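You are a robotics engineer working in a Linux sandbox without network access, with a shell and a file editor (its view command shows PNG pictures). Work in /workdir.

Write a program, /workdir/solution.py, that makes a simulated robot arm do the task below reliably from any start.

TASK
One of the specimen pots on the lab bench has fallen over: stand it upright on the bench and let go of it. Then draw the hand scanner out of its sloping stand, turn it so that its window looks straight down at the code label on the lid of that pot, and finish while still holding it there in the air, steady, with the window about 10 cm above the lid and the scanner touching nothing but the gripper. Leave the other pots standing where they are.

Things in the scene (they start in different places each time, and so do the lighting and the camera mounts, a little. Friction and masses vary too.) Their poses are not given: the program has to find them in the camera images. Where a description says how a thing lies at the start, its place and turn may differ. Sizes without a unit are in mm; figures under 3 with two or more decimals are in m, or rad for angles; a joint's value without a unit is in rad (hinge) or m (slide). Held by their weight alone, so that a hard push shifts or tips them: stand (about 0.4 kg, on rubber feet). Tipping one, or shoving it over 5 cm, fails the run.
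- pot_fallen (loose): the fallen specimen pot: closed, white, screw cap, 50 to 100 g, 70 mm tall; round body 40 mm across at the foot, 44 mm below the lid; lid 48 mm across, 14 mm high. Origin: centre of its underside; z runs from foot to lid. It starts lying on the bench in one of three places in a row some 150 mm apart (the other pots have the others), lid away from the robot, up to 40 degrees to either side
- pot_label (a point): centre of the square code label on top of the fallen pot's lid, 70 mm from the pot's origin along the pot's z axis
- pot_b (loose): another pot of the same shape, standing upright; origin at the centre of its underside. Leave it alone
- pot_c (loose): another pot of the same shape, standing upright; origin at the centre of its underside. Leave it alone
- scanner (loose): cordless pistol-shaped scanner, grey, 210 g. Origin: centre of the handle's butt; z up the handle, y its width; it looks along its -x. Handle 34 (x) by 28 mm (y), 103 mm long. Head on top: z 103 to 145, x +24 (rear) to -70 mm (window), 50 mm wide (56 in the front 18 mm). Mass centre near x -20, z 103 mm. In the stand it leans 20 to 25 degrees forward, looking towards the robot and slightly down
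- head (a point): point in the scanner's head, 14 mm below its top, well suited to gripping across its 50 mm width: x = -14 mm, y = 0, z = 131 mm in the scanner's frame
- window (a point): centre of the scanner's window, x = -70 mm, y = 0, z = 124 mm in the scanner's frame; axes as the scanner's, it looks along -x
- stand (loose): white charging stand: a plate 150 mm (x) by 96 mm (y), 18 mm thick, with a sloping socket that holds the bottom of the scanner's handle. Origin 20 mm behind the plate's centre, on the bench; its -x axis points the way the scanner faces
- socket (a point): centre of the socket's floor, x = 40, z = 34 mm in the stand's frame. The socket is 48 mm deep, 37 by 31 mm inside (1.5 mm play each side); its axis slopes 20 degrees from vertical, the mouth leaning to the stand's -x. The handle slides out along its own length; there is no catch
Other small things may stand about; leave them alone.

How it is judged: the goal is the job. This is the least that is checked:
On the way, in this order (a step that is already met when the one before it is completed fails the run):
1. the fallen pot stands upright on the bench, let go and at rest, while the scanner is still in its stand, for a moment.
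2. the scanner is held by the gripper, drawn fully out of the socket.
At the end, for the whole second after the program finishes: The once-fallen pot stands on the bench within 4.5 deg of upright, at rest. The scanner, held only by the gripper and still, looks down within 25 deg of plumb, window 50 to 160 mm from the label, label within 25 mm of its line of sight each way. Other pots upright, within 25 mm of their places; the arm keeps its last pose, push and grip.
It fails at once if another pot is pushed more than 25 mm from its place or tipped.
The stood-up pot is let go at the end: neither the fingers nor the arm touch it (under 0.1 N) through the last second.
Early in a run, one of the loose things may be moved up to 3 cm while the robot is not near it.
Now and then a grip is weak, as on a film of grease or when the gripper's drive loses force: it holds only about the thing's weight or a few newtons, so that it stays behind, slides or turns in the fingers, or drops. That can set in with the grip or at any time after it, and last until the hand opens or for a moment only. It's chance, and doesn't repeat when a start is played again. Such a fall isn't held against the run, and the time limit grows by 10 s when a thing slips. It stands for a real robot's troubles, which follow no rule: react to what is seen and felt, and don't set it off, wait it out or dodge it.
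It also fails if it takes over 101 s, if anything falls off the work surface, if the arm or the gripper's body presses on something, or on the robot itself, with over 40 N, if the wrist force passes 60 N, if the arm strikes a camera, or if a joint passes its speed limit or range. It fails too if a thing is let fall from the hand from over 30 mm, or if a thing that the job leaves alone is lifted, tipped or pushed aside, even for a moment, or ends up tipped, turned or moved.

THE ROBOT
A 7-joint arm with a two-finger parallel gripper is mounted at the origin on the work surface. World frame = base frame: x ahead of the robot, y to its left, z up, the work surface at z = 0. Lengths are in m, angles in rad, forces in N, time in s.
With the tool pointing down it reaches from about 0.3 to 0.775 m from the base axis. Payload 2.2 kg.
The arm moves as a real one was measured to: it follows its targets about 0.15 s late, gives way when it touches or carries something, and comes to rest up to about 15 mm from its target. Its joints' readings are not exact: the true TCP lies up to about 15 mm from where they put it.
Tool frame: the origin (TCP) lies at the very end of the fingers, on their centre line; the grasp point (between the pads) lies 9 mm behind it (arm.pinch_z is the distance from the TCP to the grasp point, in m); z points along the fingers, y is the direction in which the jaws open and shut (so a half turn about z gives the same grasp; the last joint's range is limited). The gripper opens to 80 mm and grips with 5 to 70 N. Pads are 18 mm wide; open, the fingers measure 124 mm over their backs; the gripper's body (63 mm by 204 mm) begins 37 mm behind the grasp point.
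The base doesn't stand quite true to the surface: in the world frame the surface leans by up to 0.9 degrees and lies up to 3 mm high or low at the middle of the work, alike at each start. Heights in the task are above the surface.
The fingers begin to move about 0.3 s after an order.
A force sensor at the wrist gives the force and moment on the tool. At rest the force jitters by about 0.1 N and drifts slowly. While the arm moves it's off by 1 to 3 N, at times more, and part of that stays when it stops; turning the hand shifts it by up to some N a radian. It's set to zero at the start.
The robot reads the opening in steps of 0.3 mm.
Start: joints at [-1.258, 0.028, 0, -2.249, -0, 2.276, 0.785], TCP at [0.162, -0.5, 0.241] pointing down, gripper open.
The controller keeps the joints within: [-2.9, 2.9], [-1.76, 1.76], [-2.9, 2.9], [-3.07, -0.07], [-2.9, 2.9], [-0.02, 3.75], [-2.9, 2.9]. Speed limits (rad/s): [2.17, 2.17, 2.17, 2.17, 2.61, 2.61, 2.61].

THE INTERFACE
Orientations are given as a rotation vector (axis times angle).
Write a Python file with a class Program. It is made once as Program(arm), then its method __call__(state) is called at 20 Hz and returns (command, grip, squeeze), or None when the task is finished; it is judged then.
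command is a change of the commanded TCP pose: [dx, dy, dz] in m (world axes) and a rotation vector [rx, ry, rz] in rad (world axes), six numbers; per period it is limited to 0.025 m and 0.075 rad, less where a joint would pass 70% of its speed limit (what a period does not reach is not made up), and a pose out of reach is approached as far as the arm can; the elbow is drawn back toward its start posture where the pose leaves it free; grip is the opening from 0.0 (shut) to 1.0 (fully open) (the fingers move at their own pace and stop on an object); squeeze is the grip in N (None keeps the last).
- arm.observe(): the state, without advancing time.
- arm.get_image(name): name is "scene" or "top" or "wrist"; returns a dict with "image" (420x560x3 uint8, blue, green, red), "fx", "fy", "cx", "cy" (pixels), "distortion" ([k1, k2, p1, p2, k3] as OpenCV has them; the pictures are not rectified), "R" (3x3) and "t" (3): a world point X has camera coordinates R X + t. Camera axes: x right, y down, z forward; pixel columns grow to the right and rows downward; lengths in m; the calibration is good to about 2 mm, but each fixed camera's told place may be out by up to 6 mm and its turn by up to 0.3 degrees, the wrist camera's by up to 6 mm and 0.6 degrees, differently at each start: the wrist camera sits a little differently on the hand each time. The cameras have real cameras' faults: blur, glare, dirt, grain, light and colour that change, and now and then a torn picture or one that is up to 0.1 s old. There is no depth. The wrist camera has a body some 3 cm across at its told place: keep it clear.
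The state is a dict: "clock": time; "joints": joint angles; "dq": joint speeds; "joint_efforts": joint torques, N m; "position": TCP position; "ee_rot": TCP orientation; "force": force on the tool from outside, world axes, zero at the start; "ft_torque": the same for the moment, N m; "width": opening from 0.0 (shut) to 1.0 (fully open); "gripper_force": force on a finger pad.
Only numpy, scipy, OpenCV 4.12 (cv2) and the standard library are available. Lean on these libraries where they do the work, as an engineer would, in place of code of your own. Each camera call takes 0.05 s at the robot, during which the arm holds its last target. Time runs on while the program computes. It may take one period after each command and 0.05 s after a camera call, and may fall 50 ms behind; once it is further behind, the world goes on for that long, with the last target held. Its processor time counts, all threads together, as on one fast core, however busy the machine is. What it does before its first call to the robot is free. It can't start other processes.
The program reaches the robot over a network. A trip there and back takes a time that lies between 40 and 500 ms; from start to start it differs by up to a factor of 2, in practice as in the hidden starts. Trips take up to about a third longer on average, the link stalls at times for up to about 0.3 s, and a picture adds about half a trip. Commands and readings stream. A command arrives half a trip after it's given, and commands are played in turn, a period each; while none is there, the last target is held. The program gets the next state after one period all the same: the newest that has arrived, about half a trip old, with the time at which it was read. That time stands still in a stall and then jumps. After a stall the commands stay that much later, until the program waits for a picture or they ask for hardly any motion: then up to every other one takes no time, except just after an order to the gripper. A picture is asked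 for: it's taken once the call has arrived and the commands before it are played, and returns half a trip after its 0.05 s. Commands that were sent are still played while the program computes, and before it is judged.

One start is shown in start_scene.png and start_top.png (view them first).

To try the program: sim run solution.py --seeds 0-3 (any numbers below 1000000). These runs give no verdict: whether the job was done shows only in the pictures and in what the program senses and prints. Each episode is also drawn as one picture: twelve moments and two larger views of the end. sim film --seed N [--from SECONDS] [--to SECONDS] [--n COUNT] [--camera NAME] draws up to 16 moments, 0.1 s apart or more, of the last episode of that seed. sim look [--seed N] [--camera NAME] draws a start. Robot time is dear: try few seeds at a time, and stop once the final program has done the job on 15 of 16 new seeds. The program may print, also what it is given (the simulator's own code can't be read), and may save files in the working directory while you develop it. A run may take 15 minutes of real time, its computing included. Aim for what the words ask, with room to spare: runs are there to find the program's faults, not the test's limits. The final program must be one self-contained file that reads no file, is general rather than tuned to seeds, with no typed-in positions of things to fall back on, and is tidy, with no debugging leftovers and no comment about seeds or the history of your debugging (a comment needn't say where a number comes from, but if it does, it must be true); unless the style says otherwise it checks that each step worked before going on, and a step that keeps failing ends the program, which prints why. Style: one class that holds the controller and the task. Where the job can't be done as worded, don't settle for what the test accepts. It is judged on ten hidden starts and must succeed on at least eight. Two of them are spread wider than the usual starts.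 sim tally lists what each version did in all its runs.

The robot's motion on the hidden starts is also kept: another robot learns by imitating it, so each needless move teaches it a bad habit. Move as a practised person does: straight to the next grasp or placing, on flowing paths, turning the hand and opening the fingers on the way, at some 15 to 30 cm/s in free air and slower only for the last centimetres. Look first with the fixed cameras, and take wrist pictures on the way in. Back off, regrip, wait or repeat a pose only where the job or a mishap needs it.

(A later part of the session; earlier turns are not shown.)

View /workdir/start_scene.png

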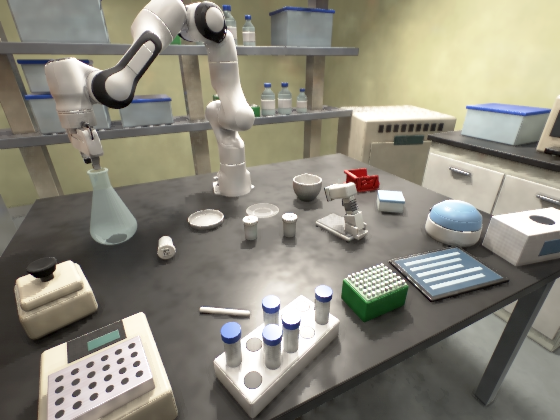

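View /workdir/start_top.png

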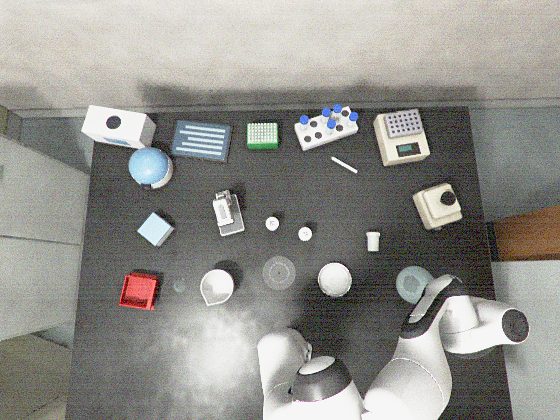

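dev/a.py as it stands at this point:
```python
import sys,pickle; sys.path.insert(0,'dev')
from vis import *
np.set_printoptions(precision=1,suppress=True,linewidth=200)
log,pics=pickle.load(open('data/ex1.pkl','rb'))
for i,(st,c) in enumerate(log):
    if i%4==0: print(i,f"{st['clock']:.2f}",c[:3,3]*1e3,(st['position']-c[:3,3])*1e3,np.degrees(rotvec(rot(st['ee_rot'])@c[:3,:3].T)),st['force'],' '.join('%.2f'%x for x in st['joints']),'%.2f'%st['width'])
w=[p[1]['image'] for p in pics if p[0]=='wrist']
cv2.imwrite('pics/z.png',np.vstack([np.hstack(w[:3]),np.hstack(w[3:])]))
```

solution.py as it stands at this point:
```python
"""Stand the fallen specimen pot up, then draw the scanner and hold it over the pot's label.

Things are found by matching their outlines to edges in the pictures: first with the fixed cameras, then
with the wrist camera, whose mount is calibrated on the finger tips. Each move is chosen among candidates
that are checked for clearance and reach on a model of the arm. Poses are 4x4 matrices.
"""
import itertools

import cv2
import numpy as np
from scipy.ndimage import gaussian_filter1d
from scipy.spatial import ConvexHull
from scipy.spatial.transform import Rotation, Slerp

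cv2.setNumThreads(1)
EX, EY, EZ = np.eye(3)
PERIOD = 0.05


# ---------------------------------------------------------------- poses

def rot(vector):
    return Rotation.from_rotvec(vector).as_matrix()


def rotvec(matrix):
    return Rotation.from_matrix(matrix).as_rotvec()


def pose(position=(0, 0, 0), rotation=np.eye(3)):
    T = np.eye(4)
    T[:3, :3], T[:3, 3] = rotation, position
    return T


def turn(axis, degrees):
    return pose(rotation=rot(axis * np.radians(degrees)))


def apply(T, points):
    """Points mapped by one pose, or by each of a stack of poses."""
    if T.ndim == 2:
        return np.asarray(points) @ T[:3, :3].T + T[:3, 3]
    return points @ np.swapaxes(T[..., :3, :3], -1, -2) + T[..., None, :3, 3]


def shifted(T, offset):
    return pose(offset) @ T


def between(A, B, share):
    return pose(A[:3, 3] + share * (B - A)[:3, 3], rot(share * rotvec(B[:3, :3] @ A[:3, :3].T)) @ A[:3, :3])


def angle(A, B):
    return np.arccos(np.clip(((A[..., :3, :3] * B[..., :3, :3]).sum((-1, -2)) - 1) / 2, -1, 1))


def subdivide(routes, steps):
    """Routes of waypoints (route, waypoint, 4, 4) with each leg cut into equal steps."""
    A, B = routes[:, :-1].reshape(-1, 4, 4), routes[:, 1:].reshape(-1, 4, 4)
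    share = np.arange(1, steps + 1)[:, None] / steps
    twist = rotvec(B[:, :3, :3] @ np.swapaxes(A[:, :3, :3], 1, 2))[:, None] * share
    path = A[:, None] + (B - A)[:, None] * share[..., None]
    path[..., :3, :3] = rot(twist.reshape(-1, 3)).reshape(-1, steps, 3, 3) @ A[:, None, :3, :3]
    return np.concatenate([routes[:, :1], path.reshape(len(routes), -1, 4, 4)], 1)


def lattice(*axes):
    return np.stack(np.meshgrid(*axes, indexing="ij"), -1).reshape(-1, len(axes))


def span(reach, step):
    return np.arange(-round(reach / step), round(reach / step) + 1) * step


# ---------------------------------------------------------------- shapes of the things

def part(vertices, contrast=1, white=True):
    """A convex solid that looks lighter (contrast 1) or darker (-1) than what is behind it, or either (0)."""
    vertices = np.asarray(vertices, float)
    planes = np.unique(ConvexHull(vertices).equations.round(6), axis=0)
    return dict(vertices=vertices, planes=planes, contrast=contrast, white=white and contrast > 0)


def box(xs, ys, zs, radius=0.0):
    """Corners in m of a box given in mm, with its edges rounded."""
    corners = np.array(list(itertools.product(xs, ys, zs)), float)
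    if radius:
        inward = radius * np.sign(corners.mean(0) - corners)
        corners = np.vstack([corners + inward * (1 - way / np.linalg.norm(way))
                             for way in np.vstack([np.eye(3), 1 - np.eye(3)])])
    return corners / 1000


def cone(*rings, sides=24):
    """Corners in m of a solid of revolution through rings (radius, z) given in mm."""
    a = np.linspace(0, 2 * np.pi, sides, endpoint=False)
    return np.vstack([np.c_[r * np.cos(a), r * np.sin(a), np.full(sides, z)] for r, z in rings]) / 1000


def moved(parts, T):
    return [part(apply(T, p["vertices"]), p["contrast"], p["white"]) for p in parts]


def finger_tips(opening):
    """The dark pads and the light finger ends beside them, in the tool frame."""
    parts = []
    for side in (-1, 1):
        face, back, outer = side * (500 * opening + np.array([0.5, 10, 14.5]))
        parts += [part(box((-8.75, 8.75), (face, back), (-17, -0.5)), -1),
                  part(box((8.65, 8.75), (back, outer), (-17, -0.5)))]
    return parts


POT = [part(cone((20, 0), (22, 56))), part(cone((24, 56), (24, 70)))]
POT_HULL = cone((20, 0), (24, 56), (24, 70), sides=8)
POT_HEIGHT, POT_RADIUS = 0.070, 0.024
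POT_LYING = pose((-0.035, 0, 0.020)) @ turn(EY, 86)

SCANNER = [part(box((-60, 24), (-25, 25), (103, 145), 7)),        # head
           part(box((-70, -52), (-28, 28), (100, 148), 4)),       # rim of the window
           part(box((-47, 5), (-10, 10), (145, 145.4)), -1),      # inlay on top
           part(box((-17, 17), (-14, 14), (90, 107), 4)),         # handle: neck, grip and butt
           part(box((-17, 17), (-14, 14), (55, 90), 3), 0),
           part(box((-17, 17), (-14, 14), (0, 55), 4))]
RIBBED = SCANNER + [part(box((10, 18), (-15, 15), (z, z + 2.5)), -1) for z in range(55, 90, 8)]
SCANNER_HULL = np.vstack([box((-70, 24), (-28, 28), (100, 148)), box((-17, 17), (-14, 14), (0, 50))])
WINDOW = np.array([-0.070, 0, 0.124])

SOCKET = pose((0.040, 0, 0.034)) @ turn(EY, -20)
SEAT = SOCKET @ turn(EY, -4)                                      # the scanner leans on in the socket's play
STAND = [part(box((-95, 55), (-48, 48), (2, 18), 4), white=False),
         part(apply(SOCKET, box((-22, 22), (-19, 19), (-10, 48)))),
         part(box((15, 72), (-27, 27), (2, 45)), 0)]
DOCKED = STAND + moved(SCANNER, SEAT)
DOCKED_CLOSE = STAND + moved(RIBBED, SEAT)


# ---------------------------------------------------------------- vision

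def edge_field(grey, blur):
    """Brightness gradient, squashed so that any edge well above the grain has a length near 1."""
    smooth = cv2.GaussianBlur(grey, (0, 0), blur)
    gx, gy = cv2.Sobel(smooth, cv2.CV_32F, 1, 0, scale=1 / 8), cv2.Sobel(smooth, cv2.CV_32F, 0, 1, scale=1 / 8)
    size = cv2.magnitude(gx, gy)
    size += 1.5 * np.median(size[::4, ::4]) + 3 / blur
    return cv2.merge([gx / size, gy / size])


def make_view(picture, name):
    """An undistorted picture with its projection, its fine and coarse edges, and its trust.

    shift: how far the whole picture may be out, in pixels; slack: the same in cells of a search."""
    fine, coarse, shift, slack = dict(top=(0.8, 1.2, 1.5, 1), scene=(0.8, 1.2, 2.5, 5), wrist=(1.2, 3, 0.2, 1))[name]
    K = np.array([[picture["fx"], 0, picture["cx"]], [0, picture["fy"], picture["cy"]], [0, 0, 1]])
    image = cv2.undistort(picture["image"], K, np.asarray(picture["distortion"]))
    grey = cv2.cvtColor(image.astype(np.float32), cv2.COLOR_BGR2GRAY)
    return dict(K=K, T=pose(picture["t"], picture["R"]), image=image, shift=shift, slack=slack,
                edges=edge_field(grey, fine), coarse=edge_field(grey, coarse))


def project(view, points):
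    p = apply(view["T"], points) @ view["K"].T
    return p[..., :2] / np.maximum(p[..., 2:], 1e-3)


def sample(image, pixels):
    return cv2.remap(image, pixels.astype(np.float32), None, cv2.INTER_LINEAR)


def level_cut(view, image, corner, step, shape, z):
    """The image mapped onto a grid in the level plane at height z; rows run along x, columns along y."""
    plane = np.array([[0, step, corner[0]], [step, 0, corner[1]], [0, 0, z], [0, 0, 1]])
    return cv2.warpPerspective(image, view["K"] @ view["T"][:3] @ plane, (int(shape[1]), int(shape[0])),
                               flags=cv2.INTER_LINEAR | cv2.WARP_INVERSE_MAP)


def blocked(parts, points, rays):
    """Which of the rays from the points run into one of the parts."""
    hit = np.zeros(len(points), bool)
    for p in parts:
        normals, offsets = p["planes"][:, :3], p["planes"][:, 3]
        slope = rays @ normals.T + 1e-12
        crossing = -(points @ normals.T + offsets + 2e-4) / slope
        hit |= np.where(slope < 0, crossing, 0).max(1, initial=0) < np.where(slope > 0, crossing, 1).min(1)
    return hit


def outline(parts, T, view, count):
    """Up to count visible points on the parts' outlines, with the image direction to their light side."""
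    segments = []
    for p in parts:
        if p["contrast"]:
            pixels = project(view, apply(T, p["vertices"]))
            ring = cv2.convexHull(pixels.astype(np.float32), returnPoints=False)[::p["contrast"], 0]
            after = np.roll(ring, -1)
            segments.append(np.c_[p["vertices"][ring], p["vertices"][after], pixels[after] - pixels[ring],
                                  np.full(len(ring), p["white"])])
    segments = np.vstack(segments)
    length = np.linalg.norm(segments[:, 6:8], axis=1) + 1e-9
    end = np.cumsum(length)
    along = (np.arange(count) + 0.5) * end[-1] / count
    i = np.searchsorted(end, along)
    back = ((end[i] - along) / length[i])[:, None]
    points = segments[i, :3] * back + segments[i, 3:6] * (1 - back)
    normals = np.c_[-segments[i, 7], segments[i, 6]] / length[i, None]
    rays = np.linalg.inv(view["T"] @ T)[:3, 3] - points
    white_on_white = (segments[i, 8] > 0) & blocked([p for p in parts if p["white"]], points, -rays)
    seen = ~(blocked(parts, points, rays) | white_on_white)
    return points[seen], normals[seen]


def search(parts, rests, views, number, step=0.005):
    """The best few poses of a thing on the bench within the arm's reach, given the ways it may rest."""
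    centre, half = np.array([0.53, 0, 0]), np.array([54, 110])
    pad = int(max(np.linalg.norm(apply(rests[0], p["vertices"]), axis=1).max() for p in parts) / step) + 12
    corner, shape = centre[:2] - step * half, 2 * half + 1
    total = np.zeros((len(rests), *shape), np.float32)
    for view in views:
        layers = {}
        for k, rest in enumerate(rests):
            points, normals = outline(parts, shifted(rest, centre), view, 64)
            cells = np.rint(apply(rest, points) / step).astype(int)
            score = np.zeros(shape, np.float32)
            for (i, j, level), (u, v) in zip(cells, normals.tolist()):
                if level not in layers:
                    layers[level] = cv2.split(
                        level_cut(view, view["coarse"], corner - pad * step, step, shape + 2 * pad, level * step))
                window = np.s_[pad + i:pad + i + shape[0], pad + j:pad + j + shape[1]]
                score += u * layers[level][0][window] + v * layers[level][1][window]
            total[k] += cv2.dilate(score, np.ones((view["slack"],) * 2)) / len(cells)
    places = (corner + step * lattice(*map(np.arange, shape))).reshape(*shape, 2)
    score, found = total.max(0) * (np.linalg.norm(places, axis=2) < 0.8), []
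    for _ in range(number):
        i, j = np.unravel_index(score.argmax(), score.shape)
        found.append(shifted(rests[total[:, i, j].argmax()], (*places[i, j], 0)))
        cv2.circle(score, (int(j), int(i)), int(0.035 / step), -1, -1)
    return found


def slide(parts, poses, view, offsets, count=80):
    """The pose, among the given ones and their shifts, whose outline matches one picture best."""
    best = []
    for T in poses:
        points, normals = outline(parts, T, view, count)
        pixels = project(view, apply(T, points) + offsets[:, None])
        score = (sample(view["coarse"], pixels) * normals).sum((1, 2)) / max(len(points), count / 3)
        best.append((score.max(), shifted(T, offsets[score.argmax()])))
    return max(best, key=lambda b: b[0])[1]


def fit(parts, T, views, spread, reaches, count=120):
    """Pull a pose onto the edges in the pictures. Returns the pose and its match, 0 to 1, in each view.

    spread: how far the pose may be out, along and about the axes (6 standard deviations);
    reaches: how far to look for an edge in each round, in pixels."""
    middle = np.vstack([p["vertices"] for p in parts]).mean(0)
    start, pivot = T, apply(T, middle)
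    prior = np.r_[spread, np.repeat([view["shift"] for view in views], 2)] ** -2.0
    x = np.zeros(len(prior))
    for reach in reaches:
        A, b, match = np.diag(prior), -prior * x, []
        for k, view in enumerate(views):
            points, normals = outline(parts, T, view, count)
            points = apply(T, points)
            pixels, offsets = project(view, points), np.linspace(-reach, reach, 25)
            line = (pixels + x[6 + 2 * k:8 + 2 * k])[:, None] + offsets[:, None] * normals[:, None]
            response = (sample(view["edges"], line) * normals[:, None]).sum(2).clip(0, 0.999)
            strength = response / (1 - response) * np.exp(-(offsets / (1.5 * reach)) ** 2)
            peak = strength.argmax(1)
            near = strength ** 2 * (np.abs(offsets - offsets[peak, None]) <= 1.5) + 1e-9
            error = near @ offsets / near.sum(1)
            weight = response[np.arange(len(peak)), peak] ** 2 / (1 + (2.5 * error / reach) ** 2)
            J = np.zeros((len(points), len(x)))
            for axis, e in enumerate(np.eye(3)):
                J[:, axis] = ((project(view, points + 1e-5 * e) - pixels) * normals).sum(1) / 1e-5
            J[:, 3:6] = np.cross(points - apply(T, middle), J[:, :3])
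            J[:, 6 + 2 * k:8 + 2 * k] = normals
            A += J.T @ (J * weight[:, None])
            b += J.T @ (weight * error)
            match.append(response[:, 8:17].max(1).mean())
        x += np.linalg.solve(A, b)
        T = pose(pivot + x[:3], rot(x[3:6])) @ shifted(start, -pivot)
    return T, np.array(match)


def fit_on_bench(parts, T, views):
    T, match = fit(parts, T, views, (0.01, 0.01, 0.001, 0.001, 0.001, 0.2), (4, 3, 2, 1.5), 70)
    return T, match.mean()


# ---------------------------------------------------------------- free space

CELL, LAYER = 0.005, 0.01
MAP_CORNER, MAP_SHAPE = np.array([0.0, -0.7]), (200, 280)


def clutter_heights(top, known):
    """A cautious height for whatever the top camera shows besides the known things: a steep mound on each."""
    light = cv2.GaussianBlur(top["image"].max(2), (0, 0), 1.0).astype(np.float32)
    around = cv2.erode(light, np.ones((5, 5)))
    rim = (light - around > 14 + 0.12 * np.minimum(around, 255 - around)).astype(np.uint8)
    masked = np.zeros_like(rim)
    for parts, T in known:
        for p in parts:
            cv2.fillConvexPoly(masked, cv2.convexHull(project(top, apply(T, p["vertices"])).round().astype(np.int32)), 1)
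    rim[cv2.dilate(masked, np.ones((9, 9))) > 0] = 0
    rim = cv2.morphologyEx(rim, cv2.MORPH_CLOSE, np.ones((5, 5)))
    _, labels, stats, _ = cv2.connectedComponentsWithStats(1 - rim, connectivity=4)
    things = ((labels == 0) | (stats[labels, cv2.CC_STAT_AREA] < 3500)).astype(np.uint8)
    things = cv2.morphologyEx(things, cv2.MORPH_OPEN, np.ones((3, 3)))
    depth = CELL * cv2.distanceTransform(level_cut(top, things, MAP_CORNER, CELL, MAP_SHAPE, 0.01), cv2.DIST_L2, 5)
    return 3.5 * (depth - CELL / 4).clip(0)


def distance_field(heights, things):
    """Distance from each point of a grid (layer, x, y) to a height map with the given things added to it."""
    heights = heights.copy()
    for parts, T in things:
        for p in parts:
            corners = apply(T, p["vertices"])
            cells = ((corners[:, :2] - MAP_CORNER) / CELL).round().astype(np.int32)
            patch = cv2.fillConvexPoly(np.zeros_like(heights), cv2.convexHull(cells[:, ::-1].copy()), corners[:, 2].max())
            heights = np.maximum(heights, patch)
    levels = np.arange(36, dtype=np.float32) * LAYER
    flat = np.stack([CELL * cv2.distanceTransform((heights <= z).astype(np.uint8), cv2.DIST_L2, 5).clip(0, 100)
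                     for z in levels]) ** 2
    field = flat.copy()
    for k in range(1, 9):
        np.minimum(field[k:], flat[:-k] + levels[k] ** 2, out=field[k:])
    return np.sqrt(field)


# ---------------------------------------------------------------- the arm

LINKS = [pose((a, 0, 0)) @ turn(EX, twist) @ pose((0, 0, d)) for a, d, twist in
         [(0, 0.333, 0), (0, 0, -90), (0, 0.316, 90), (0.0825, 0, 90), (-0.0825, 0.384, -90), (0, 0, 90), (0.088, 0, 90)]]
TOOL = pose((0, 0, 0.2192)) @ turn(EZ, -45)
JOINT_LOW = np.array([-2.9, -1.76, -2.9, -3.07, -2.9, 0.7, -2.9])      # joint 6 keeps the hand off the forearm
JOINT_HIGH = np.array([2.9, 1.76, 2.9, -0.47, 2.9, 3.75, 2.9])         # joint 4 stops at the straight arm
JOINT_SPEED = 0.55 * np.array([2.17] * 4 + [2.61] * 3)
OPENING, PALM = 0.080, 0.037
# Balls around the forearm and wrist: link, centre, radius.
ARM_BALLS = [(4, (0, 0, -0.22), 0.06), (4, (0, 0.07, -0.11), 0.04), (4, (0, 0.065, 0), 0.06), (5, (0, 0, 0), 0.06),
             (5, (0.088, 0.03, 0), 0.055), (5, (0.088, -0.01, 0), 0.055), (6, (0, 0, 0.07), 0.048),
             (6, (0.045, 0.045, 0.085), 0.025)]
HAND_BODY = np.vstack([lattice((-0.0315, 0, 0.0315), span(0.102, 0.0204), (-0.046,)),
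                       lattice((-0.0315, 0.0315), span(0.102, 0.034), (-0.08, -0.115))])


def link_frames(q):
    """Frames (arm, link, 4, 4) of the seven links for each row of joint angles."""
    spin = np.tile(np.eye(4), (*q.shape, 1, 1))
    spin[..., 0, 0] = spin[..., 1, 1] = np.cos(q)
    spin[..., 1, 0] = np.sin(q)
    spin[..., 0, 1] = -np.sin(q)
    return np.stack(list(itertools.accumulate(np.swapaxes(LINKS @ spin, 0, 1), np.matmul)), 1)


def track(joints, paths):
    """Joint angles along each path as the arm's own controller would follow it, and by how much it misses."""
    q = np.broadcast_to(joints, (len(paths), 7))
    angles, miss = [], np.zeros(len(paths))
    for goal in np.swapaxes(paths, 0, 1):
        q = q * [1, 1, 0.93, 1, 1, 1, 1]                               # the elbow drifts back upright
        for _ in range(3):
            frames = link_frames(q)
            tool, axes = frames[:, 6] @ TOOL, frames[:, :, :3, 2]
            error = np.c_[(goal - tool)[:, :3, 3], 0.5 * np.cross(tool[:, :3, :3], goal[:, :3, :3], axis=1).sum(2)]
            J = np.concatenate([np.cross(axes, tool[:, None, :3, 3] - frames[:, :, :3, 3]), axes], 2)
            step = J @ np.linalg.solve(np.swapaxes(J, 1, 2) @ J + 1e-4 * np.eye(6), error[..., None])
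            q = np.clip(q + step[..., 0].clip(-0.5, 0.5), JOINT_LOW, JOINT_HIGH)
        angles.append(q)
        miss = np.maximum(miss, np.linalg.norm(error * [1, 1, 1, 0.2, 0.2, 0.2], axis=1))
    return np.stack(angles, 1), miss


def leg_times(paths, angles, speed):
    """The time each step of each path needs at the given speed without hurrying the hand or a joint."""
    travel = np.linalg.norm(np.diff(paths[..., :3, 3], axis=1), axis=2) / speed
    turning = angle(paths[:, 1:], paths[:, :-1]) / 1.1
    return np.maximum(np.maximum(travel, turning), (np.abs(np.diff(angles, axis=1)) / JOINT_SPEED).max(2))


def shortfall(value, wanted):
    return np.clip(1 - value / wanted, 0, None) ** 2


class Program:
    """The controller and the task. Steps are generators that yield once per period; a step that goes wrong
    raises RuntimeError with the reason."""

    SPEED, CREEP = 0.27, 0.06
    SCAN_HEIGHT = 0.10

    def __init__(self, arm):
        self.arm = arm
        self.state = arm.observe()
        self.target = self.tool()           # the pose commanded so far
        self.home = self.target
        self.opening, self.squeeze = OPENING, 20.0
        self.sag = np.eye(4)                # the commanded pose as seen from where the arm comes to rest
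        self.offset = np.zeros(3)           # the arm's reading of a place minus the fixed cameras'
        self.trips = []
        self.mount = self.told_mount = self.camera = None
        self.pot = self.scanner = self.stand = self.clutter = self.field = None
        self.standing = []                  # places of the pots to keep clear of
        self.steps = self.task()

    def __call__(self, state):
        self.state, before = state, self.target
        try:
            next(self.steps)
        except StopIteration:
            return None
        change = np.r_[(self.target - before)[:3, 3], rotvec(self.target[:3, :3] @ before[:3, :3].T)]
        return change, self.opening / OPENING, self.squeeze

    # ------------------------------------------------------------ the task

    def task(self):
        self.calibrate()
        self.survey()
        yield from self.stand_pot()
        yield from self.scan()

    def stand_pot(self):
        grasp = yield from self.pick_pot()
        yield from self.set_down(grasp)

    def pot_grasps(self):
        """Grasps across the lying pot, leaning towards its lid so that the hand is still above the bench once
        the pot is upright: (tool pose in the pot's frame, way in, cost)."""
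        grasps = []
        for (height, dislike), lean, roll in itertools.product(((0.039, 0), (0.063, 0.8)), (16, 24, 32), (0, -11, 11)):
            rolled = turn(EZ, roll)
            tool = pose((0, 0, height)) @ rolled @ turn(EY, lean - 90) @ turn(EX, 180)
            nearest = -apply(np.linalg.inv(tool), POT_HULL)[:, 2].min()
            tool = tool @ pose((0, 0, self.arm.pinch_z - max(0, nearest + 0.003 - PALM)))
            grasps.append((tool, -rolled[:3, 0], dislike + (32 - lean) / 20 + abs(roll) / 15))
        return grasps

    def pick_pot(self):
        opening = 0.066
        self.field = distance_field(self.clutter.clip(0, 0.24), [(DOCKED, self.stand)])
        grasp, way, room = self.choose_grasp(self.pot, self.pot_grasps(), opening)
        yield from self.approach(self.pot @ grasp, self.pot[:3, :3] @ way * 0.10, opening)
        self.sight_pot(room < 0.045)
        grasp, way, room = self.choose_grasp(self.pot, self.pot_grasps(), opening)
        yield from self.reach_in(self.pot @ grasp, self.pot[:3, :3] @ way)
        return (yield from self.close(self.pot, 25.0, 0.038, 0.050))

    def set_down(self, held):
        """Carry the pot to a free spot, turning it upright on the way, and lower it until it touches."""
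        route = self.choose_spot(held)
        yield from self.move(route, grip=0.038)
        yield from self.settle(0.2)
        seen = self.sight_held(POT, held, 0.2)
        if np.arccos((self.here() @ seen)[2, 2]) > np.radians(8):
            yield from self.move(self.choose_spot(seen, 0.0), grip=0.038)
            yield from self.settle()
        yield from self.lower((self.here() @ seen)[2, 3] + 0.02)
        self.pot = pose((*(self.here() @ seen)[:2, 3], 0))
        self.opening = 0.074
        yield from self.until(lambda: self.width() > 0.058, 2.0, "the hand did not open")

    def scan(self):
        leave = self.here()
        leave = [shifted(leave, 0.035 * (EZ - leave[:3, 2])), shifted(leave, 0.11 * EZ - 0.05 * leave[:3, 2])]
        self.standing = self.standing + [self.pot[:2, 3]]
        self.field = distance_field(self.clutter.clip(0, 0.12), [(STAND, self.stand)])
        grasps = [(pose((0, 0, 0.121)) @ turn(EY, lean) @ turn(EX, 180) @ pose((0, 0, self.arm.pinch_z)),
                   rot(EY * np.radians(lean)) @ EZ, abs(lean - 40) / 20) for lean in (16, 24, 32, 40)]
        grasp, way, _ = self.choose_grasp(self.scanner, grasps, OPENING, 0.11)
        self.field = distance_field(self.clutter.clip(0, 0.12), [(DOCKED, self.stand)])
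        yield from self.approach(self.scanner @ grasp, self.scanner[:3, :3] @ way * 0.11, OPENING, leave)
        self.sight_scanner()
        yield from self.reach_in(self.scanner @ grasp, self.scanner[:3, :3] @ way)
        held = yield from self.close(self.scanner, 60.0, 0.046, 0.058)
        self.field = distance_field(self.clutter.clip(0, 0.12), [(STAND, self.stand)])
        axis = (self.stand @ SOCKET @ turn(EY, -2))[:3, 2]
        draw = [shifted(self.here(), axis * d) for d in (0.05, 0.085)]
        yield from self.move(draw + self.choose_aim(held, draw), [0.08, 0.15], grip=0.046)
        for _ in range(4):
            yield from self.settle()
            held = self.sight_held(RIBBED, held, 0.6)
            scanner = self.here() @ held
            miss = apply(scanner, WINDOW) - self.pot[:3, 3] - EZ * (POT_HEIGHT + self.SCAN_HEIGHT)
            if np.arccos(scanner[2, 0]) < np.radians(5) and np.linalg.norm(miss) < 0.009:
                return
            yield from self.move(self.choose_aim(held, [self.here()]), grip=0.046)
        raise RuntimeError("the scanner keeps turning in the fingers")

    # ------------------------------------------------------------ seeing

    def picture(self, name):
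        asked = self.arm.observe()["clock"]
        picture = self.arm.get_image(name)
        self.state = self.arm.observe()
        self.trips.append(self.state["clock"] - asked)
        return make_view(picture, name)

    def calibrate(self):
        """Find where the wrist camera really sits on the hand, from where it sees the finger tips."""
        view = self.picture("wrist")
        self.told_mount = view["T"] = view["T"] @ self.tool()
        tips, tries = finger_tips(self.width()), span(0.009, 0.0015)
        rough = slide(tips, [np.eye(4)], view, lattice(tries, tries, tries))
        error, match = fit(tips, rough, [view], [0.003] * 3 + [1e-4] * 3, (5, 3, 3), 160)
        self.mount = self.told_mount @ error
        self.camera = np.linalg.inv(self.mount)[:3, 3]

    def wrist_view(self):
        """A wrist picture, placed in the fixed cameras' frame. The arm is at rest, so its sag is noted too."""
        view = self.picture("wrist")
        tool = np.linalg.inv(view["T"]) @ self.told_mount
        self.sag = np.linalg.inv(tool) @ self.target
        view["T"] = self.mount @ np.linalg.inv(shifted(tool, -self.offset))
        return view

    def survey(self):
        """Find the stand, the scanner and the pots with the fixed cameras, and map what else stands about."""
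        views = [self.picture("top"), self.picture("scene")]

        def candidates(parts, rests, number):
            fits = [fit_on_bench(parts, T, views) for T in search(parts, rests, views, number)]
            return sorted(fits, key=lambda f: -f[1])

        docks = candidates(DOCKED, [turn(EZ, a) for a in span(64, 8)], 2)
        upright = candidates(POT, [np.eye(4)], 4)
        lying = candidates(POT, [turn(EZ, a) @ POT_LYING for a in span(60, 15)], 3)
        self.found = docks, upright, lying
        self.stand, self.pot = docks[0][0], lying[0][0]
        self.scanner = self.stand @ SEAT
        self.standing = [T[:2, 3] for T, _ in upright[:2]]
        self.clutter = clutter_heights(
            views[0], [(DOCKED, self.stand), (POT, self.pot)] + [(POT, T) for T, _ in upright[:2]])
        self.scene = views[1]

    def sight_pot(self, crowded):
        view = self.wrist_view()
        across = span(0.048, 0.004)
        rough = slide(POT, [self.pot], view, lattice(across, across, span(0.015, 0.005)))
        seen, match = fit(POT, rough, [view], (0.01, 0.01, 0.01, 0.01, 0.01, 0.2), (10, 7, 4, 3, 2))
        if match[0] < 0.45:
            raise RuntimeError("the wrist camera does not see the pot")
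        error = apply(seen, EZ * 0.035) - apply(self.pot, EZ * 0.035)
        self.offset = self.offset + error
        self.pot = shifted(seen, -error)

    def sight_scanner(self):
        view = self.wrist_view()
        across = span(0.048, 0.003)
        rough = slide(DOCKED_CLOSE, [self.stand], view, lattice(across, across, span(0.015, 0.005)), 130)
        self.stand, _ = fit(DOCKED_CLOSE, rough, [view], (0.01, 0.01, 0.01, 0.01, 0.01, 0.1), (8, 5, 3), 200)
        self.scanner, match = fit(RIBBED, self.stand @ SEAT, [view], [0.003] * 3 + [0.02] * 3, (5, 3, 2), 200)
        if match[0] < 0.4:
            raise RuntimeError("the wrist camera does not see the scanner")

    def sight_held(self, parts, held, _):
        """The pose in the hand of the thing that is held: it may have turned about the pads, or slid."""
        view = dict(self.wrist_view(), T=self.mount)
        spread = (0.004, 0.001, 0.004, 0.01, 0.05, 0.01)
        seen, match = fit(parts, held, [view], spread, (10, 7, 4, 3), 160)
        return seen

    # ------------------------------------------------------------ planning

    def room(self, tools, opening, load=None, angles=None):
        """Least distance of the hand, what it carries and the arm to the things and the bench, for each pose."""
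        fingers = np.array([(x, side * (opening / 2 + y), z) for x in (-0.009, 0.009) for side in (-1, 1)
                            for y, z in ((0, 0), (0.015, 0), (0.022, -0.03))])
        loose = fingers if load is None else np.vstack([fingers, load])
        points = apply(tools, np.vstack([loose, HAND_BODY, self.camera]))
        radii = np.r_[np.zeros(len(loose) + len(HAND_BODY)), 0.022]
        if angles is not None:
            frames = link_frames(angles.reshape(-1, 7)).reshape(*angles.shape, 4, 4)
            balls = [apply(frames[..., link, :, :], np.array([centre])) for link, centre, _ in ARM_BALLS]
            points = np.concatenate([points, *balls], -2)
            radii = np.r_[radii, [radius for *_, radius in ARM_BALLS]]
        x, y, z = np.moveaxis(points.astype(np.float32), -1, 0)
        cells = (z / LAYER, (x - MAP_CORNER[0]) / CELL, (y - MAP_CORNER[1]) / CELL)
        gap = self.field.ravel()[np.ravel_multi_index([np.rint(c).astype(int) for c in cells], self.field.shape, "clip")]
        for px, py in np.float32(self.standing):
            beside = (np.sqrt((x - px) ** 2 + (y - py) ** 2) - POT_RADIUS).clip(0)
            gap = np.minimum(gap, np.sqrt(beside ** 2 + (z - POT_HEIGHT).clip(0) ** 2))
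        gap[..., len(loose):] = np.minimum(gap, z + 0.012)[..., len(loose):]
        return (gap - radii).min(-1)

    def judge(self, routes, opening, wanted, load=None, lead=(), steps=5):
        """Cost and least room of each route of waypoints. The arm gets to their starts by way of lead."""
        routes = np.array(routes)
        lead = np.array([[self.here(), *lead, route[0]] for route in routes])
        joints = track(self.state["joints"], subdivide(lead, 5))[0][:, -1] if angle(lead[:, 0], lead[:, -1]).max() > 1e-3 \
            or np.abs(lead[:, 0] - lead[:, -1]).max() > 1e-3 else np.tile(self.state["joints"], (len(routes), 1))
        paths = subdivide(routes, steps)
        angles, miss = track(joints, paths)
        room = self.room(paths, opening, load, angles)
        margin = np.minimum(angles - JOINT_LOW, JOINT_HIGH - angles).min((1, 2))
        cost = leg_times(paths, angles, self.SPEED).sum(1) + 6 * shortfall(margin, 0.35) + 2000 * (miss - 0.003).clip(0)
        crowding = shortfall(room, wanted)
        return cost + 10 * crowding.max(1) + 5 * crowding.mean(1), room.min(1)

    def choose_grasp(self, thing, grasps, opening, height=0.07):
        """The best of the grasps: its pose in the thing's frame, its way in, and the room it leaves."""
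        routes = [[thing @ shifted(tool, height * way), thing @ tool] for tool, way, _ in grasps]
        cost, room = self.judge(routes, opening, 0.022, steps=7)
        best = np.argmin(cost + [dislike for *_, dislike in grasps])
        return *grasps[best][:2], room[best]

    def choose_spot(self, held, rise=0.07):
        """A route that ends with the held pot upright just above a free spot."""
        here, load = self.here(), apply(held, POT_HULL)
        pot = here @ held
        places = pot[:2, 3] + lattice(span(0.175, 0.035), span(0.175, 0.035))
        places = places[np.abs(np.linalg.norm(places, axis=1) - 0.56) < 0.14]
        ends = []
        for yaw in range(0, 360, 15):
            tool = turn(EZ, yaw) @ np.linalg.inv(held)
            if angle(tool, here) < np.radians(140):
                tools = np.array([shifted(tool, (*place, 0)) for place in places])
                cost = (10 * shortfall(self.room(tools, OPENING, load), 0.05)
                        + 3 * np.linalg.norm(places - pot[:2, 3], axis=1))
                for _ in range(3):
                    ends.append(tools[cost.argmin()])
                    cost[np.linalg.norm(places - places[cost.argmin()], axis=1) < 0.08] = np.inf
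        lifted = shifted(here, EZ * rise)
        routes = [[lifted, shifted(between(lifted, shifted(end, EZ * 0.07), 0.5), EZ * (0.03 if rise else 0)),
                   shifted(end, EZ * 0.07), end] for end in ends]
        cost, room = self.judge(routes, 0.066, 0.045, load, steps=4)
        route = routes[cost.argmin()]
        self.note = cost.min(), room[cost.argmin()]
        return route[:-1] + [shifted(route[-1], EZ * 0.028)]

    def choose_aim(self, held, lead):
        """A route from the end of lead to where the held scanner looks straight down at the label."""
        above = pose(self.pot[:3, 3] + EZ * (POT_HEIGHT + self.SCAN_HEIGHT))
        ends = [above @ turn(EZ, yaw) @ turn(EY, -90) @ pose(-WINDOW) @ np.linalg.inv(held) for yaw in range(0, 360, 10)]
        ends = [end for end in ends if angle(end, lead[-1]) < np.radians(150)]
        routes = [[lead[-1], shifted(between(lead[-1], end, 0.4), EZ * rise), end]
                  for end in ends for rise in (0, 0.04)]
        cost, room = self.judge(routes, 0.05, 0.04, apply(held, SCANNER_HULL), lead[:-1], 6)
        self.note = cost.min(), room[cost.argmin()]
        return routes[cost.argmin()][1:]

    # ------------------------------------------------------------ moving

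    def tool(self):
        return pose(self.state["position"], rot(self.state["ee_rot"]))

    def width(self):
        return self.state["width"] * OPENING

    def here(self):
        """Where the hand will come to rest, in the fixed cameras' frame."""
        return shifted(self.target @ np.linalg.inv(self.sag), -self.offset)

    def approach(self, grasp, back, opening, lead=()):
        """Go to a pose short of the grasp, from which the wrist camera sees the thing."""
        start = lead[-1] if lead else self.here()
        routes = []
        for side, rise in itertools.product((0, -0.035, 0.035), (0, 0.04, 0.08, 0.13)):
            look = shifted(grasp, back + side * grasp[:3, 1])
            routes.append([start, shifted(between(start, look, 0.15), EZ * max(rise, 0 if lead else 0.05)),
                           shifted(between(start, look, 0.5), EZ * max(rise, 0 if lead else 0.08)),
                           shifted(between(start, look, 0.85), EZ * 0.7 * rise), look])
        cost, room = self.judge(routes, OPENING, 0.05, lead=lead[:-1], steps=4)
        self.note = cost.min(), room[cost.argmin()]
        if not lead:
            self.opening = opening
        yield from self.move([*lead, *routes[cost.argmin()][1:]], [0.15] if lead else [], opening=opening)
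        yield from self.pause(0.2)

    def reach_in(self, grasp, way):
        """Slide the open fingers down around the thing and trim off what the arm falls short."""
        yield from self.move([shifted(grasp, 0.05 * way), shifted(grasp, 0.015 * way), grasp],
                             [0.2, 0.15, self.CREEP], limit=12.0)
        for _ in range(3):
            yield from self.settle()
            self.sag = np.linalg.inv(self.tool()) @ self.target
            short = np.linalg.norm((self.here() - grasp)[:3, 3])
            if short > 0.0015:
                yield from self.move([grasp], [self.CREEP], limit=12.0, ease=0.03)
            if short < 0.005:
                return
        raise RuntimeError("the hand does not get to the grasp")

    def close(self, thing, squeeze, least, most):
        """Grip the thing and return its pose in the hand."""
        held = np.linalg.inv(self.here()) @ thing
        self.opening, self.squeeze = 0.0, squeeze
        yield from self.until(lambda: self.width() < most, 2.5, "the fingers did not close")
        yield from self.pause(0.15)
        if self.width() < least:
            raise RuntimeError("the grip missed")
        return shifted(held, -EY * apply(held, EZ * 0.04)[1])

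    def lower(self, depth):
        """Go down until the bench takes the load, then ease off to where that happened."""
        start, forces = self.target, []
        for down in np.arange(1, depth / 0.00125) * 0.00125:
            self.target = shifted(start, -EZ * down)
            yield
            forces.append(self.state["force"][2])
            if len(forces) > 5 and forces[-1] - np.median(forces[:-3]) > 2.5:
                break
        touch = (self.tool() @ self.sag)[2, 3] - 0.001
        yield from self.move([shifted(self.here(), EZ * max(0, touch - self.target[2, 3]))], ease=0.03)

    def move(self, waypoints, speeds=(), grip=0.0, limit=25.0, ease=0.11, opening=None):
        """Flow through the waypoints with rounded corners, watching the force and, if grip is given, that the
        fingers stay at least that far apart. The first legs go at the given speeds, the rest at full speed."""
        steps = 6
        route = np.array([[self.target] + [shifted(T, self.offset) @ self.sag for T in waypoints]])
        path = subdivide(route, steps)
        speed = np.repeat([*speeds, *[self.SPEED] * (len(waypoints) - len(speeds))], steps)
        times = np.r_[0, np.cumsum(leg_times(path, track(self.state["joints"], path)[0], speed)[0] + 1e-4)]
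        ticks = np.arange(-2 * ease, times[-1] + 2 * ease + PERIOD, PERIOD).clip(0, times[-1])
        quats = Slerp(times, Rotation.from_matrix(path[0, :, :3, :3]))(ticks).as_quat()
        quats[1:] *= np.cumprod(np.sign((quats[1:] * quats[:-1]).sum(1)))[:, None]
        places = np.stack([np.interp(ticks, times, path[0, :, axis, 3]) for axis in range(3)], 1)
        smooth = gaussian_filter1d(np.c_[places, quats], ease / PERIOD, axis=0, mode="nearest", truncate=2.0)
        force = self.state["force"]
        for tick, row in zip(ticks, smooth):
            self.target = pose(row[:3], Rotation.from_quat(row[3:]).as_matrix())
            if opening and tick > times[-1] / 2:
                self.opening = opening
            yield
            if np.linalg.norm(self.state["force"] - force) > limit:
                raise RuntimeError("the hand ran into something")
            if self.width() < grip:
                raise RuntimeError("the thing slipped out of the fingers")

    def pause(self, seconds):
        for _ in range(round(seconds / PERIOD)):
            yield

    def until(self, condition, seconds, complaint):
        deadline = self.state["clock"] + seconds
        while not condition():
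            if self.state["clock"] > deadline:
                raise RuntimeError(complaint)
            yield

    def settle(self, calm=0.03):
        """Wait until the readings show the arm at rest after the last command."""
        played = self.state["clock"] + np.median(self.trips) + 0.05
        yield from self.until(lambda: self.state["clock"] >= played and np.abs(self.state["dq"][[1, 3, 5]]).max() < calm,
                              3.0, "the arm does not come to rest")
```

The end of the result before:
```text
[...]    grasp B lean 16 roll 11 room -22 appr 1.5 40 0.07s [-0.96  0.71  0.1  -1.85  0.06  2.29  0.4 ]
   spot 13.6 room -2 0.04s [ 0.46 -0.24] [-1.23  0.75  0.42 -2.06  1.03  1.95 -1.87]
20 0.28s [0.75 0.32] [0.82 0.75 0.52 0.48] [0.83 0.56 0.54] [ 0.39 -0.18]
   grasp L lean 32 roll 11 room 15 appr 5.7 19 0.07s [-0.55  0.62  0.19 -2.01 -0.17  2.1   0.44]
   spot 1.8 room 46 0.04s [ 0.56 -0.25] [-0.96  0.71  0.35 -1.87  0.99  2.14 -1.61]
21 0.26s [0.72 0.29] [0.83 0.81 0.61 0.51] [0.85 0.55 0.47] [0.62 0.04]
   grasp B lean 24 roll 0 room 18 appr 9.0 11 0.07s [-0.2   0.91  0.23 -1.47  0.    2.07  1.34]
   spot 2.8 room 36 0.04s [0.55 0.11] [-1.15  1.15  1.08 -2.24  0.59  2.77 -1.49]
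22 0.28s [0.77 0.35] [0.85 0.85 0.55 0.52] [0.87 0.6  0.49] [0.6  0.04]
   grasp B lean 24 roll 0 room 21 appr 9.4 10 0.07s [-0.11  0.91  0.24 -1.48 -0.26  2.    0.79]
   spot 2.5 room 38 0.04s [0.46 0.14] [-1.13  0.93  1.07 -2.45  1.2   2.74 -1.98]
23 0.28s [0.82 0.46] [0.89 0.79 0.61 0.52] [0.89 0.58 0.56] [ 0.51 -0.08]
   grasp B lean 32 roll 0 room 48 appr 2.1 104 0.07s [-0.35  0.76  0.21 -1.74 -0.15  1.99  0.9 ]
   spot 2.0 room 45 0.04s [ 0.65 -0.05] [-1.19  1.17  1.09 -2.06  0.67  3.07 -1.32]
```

```bash
cd /workdir; python3 - <<'E'
s=open('solution.py').read()
s=s.replace("    return T, match.mean()\n","    return T, (2 * match.max() + match.min()) / 3\n")
a=s.index("        lead = np.array([[self.here(), *lead"); b=s.index("        room = self.room(paths")
s=s[:a]+'''        lead = np.array([[self.here(), *lead, route[0]] for route in routes])
        joints = track(self.state["joints"], subdivide(lead, 4))[0][:, -1]
        paths = subdivide(routes, steps)
        paths = np.concatenate([paths] + [paths[:, -1:]] * 3, 1)       # the elbow drifts on at the end
        angles, miss = track(joints, paths)
'''+s[b:]
s=s.replace("return cost + 10 * crowding.max(1) + 5 * crowding.mean(1), room.min(1)","return cost + 3 * angles[:, -1, 2] ** 2 + 10 * crowding.max(1) + 5 * crowding.mean(1), room.min(1)")
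a=s.index("        start = lead[-1] if lead"); b=s.index("        yield from self.pause(0.2)")
s=s[:a]+'''        lead = list(lead) or [shifted(self.here(), EZ * 0.05)]
        routes = []
        for side, rise in itertools.product((0, -0.035, 0.035), (0, 0.04, 0.08, 0.13)):
            look = shifted(grasp, back + side * grasp[:3, 1])
            routes.append([shifted(between(lead[-1], look, share), EZ * rise * arch)
                           for share, arch in ((0, 0), (0.2, 0.7), (0.5, 1), (0.8, 0.7), (1, 0))])
        cost, room = self.judge(routes, OPENING, 0.05, lead=lead[:-1], steps=3)
        self.note = cost.min(), room[cost.argmin()]
        yield from self.move(lead + routes[cost.argmin()][1:], [0.2], opening=opening)
'''+s[b:]
open('solution.py','w').write(s)
E
cat > dev/wrap.py <<'E'

# ================= development logging
import pickle,time,traceback
np.set_printoptions(precision=1,suppress=True,linewidth=170)
_P=Program
_fit=fit
FITS=[]
def fit(parts,T,views,spread,reaches,count=120):
    r=_fit(parts,T,views,spread,reaches,count)
    if len(views)==1: FITS.append((parts,T,r[0],r[1],{k:views[0][k] for k in('K','T','image')}))
    return r
def _s(T): return f"{T[:3,3]*1e3} {np.degrees(rotvec(T[:3,:3]))}"
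class Program(_P):
    def __init__(s,arm):
        s.log=[];s.pics=[];s.ev=[];s.nf=0; _P.__init__(s,arm)
    def say(s,*a):
        s.ev.append((len(s.log),a)); print(f"{s.state['clock']:.2f}",*a)
    def __call__(s,st):
        try: r=_P.__call__(s,st)
        except Exception: traceback.print_exc(); print(traceback.format_exc()); r=None
        s.log.append((st,s.target,s.opening))
        if r is None:
            s.say('end'); 
            fin=[s.arm.get_image(n) for n in('top','scene','wrist')]
            pickle.dump(dict(log=s.log,pics=s.pics,ev=s.ev,fits=FITS,fin=fin,pot=s.pot,offset=s.offset,held=getattr(s,'lastheld',None),here=s.here(),standing=s.standing),open(f'/workdir/data/run_{time.time():.2f}.pkl','wb'))
        return r
    def picture(s,n):
        v=_P.picture(s,n); s.pics.append((n,s.state['clock'],{k:v[k] for k in('K','T','image')})); return v
    def survey(s,*a):
        _P.survey(s,*a); s.say('survey pot',_s(s.pot),'stand',s.stand[:2,3]*1e3,'trip %.2f'%np.median(s.trips))
    def sight_pot(s,*a):
        r=_P.sight_pot(s,*a); s.say('pot offset',s.offset*1e3,'m %.2f'%FITS[-1][3][0]); return r
    def sight_scanner(s,*a):
        o=s.stand; r=_P.sight_scanner(s,*a); s.say('stand d',(s.stand-o)[:3,3]*1e3,'seat',_s(np.linalg.inv(s.stand@SEAT)@s.scanner),'m %.2f'%FITS[-1][3][0]); return r
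    def sight_held(s,parts,held,*a):
        r=_P.sight_held(s,parts,held,*a); s.lastheld=r; c=pose(-np.linalg.inv(held)[:3,3]); s.say('held d',_s(r@np.linalg.inv(held)),'m %.2f'%FITS[-1][3][0]); return r
    def choose_grasp(s,*a,**k):
        r=_P.choose_grasp(s,*a,**k); s.say('grasp',_s(r[0]),'room %.0f'%(r[2]*1e3)); return r
    def close(s,*a):
        s.say('close; short',(s.tool()@s.sag-s.target)[:3,3]*1e3,'F',s.state['force']); r=yield from _P.close(s,*a); s.say('closed w %.1f'%(s.width()*1e3),'F',s.state['force']); return r
    def lower(s,d):
        z=s.target[2,3]; yield from _P.lower(s,d); s.say('lowered %.1f of %.1f'%((z-s.target[2,3])*1e3,d*1e3-20),'F',s.state['force'])
E
cat > dev/go.sh <<'E'
#!/bin/bash
# usage: go.sh seed [extra.py]
cd /workdir; cat solution.py dev/wrap.py $2 > dev/w.py
sim run dev/w.py --seeds $1; f=$(ls -t data/run_* 2>/dev/null| head -1); [ -n "$f" ] && mv $f data/r$1.pkl
E
chmod +x dev/go.sh
cat > dev/show.py <<'E'
import sys,pickle; sys.path.insert(0,'.')
from solution import *
t=[]
for s in sys.argv[1:]:
  d=pickle.load(open(f'data/r{s}.pkl','rb'))
  F=d['fits'][1:]; F=[f for i,f in enumerate(F) if i+1==len(F) or F[i+1][4]['image'] is not f[4]['image']]
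  for parts,T0,T,m,v in F:
    im=v['image'].copy()
    for q in project(v,apply(T,outline(parts,T,v,200)[0])): cv2.circle(im,tuple(np.rint(q).astype(int)),1,(0,0,255),-1)
    cv2.putText(im,f'{s} {m[0]:.2f}',(5,25),0,.8,(0,0,255),2); t.append(im[:,60:500])
while len(t)%4: t.append(t[0]*0)
im=np.vstack([np.hstack(t[i:i+4]) for i in range(0,len(t),4)])
cv2.imwrite('pics/z.png',im)
E
cat > dev/tr.py <<'E'
import sys,pickle; sys.path.insert(0,'.')
from solution import *
np.set_printoptions(precision=1,suppress=True,linewidth=200)
d=pickle.load(open(f'data/r{sys.argv[1]}.pkl','rb')); a,b,n=float(sys.argv[2]),float(sys.argv[3]),int(sys.argv[4])
for i,(st,c,o) in enumerate(d['log']):
    if a<=st['clock']<=b and i%n==0: print(f"{st['clock']:.2f}",c[:3,3]*1e3,(st['position']-c[:3,3])*1e3,'F',st['force'],'M',st['ft_torque']*100,'w %.1f/%.0f g %.0f'%(st['width']*80,o*1e3,st['gripper_force']),' '.join('%.2f'%x for x in st['joints']))
E
OMP_NUM_THREADS=1 python3 dev/off.py 0 2 7 10 12 15 18 21 22; dev/go.sh 13
```

```text
0 0.30s [0.62 0.4 ] [0.87 0.86 0.56 0.49] [0.8  0.6  0.57] [0.5  0.12]
   grasp B lean 32 roll 0 room 48 appr 3.3 60 0.08s [-0.17  0.68  0.27 -1.94  0.2   2.23  1.39]
   spot 3.3 room 45 0.04s [0.43 0.05] [-0.47  0.38  0.28 -2.5   1.41  2.22 -2.02]
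2 0.29s [0.76 0.46] [0.86 0.86 0.63 0.6 ] [0.87 0.63 0.55] [ 0.53 -0.2 ]
   grasp B lean 24 roll 0 room 18 appr 2.1 48 0.07s [-0.53  0.82  0.16 -1.64 -0.08  2.1   0.99]
   spot 4.1 room 38 0.04s [ 0.6  -0.06] [-0.86  0.98  0.57 -1.65  0.6   1.93 -1.56]
7 0.28s [0.79 0.38] [0.88 0.86 0.57 0.54] [0.87 0.59 0.54] [0.58 0.07]
   grasp L lean 16 roll 0 room 14 appr 3.1 57 0.08s [-0.18  0.81  0.23 -1.68 -0.06  2.3   1.42]
   spot 6.2 room 30 0.04s [ 0.65 -0.  ] [-0.89  1.19  0.81 -1.5   0.49  1.94 -1.39]
10 0.27s [0.64 0.4 ] [0.84 0.76 0.59 0.56] [0.8 0.6 0.6] [0.5  0.01]
   grasp B lean 32 roll -11 room 16 appr 2.9 55 0.08s [-0.23  0.75  0.23 -1.77 -0.13  1.98  1.34]
   spot 3.9 room 45 0.04s [0.43 0.12] [-0.47  0.42  0.44 -2.49  1.47  2.31 -2.01]
12 0.37s [0.79 0.57] [0.85 0.82 0.63 0.63] [0.88 0.66 0.66] [0.62 0.11]
   grasp B lean 24 roll 0 room 24 appr 3.5 60 0.09s [-0.03  1.01  0.24 -1.28 -0.14  1.93  1.08]
   spot 4.3 room 38 0.06s [0.62 0.11] [-0.6   1.07  0.65 -1.55  0.52  1.94 -1.48]
15 0.34s [0.83 0.61] [0.89 0.84 0.57 0.55] [0.86 0.63 0.57] [ 0.48 -0.25]
   grasp B lean 32 roll 0 room 40 appr 1.9 60 0.08s [-0.62  0.83  0.14 -1.59 -0.08  1.93  0.9 ]
   spot 3.4 room 45 0.04s [ 0.55 -0.15] [-0.99  0.77  0.51 -1.92  0.74  2.12 -1.62]
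18 0.30s [0.64 0.38] [0.8  0.75 0.55 0.48] [0.79 0.53 0.48] [ 0.54 -0.09]
   grasp B lean 32 roll 0 room 48 appr 2.4 59 0.09s [-0.42  0.82  0.19 -1.63  0.06  2.    1.17]
   spot 3.4 room 40 0.04s [ 0.54 -0.19] [-0.99  0.79  0.43 -1.83  0.71  2.02 -1.64]
21 0.27s [0.76 0.3 ] [0.85 0.82 0.62 0.51] [0.86 0.56 0.48] [0.62 0.04]
   grasp B lean 16 roll 0 room 22 appr 3.1 51 0.10s [-0.19  0.85  0.22 -1.61 -0.07  2.27  1.39]
   spot 6.8 room 31 0.05s [0.55 0.11] [-1.13  1.25  1.03 -2.05  0.33  2.39 -1.4 ]
22 0.27s [0.79 0.39] [0.86 0.86 0.61 0.56] [0.88 0.62 0.51] [0.6  0.04]
   grasp B lean 24 roll 0 room 21 appr 3.2 51 0.07s [-0.11  0.91  0.24 -1.48 -0.26  2.    0.79]
   spot 4.0 room 38 0.05s [0.42 0.11] [-0.69  0.62  0.55 -2.3   0.83  2.07 -1.88]
seed 13: ran (33.62 s, 0.48 s of it while the program computed)
  peaks (forces smoothed over 0.04 s; joint_speed as a share of its limit): {'wrist_N': 12.66, 'joint_speed': 0.57}
  printed:
    1.23 survey pot [468.6  48.8  20. ] [ 2.5 86.  -2.7] stand [557.2 324.8] trip 0.46
    1.23 grasp [ 5.1 -0.  35.8] [157.4  -0.   87.3] room 49
    5.42 pot offset [ -5.9 -40.5   2.7] m 0.86
    5.42 grasp [ 5.1 -0.  35.8] [157.4  -0.   87.3] room 51
    8.33 close; short [ 2.8 -0.8 -0.1] F [0.4 0.  0.1]
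    9.43 closed w 42.6 F [ 0.6 -0.1  1.6]
    13.51 held d [-2.9 -0.1 -2.7] [ 0.2 -1.3 -0. ] m 0.59
    15.48 lowered 23.5 of 22.9 F [-1.1 -0.8  7.8]
    16.32 grasp [ -5.7  -0.  114.3] [169.1   0.  -61.6] room 54
    20.27 stand d [11.7 26.3  3. ] seat [-0.4  0.3 -0.2] [ 0.  -0.   0.2] m 0.65
    23.58 close; short [ 3.4 -0.4 -3.4] F [ 0.8 -0.2  2.6]
    24.82 closed w 49.3 F [1.3 0.5 0.4]
    29.38 held d [ 1.5 -0.5  0.3] [ 1.  -2.2 -0.9] m 0.52
    30.92 held d [ 0.1 -0.   0. ] [ 0.1 -0.1  0.1] m 0.52
    30.92 end
seed 13 drawn, picture: /workdir/pics/film_26_13.png
1 run
```

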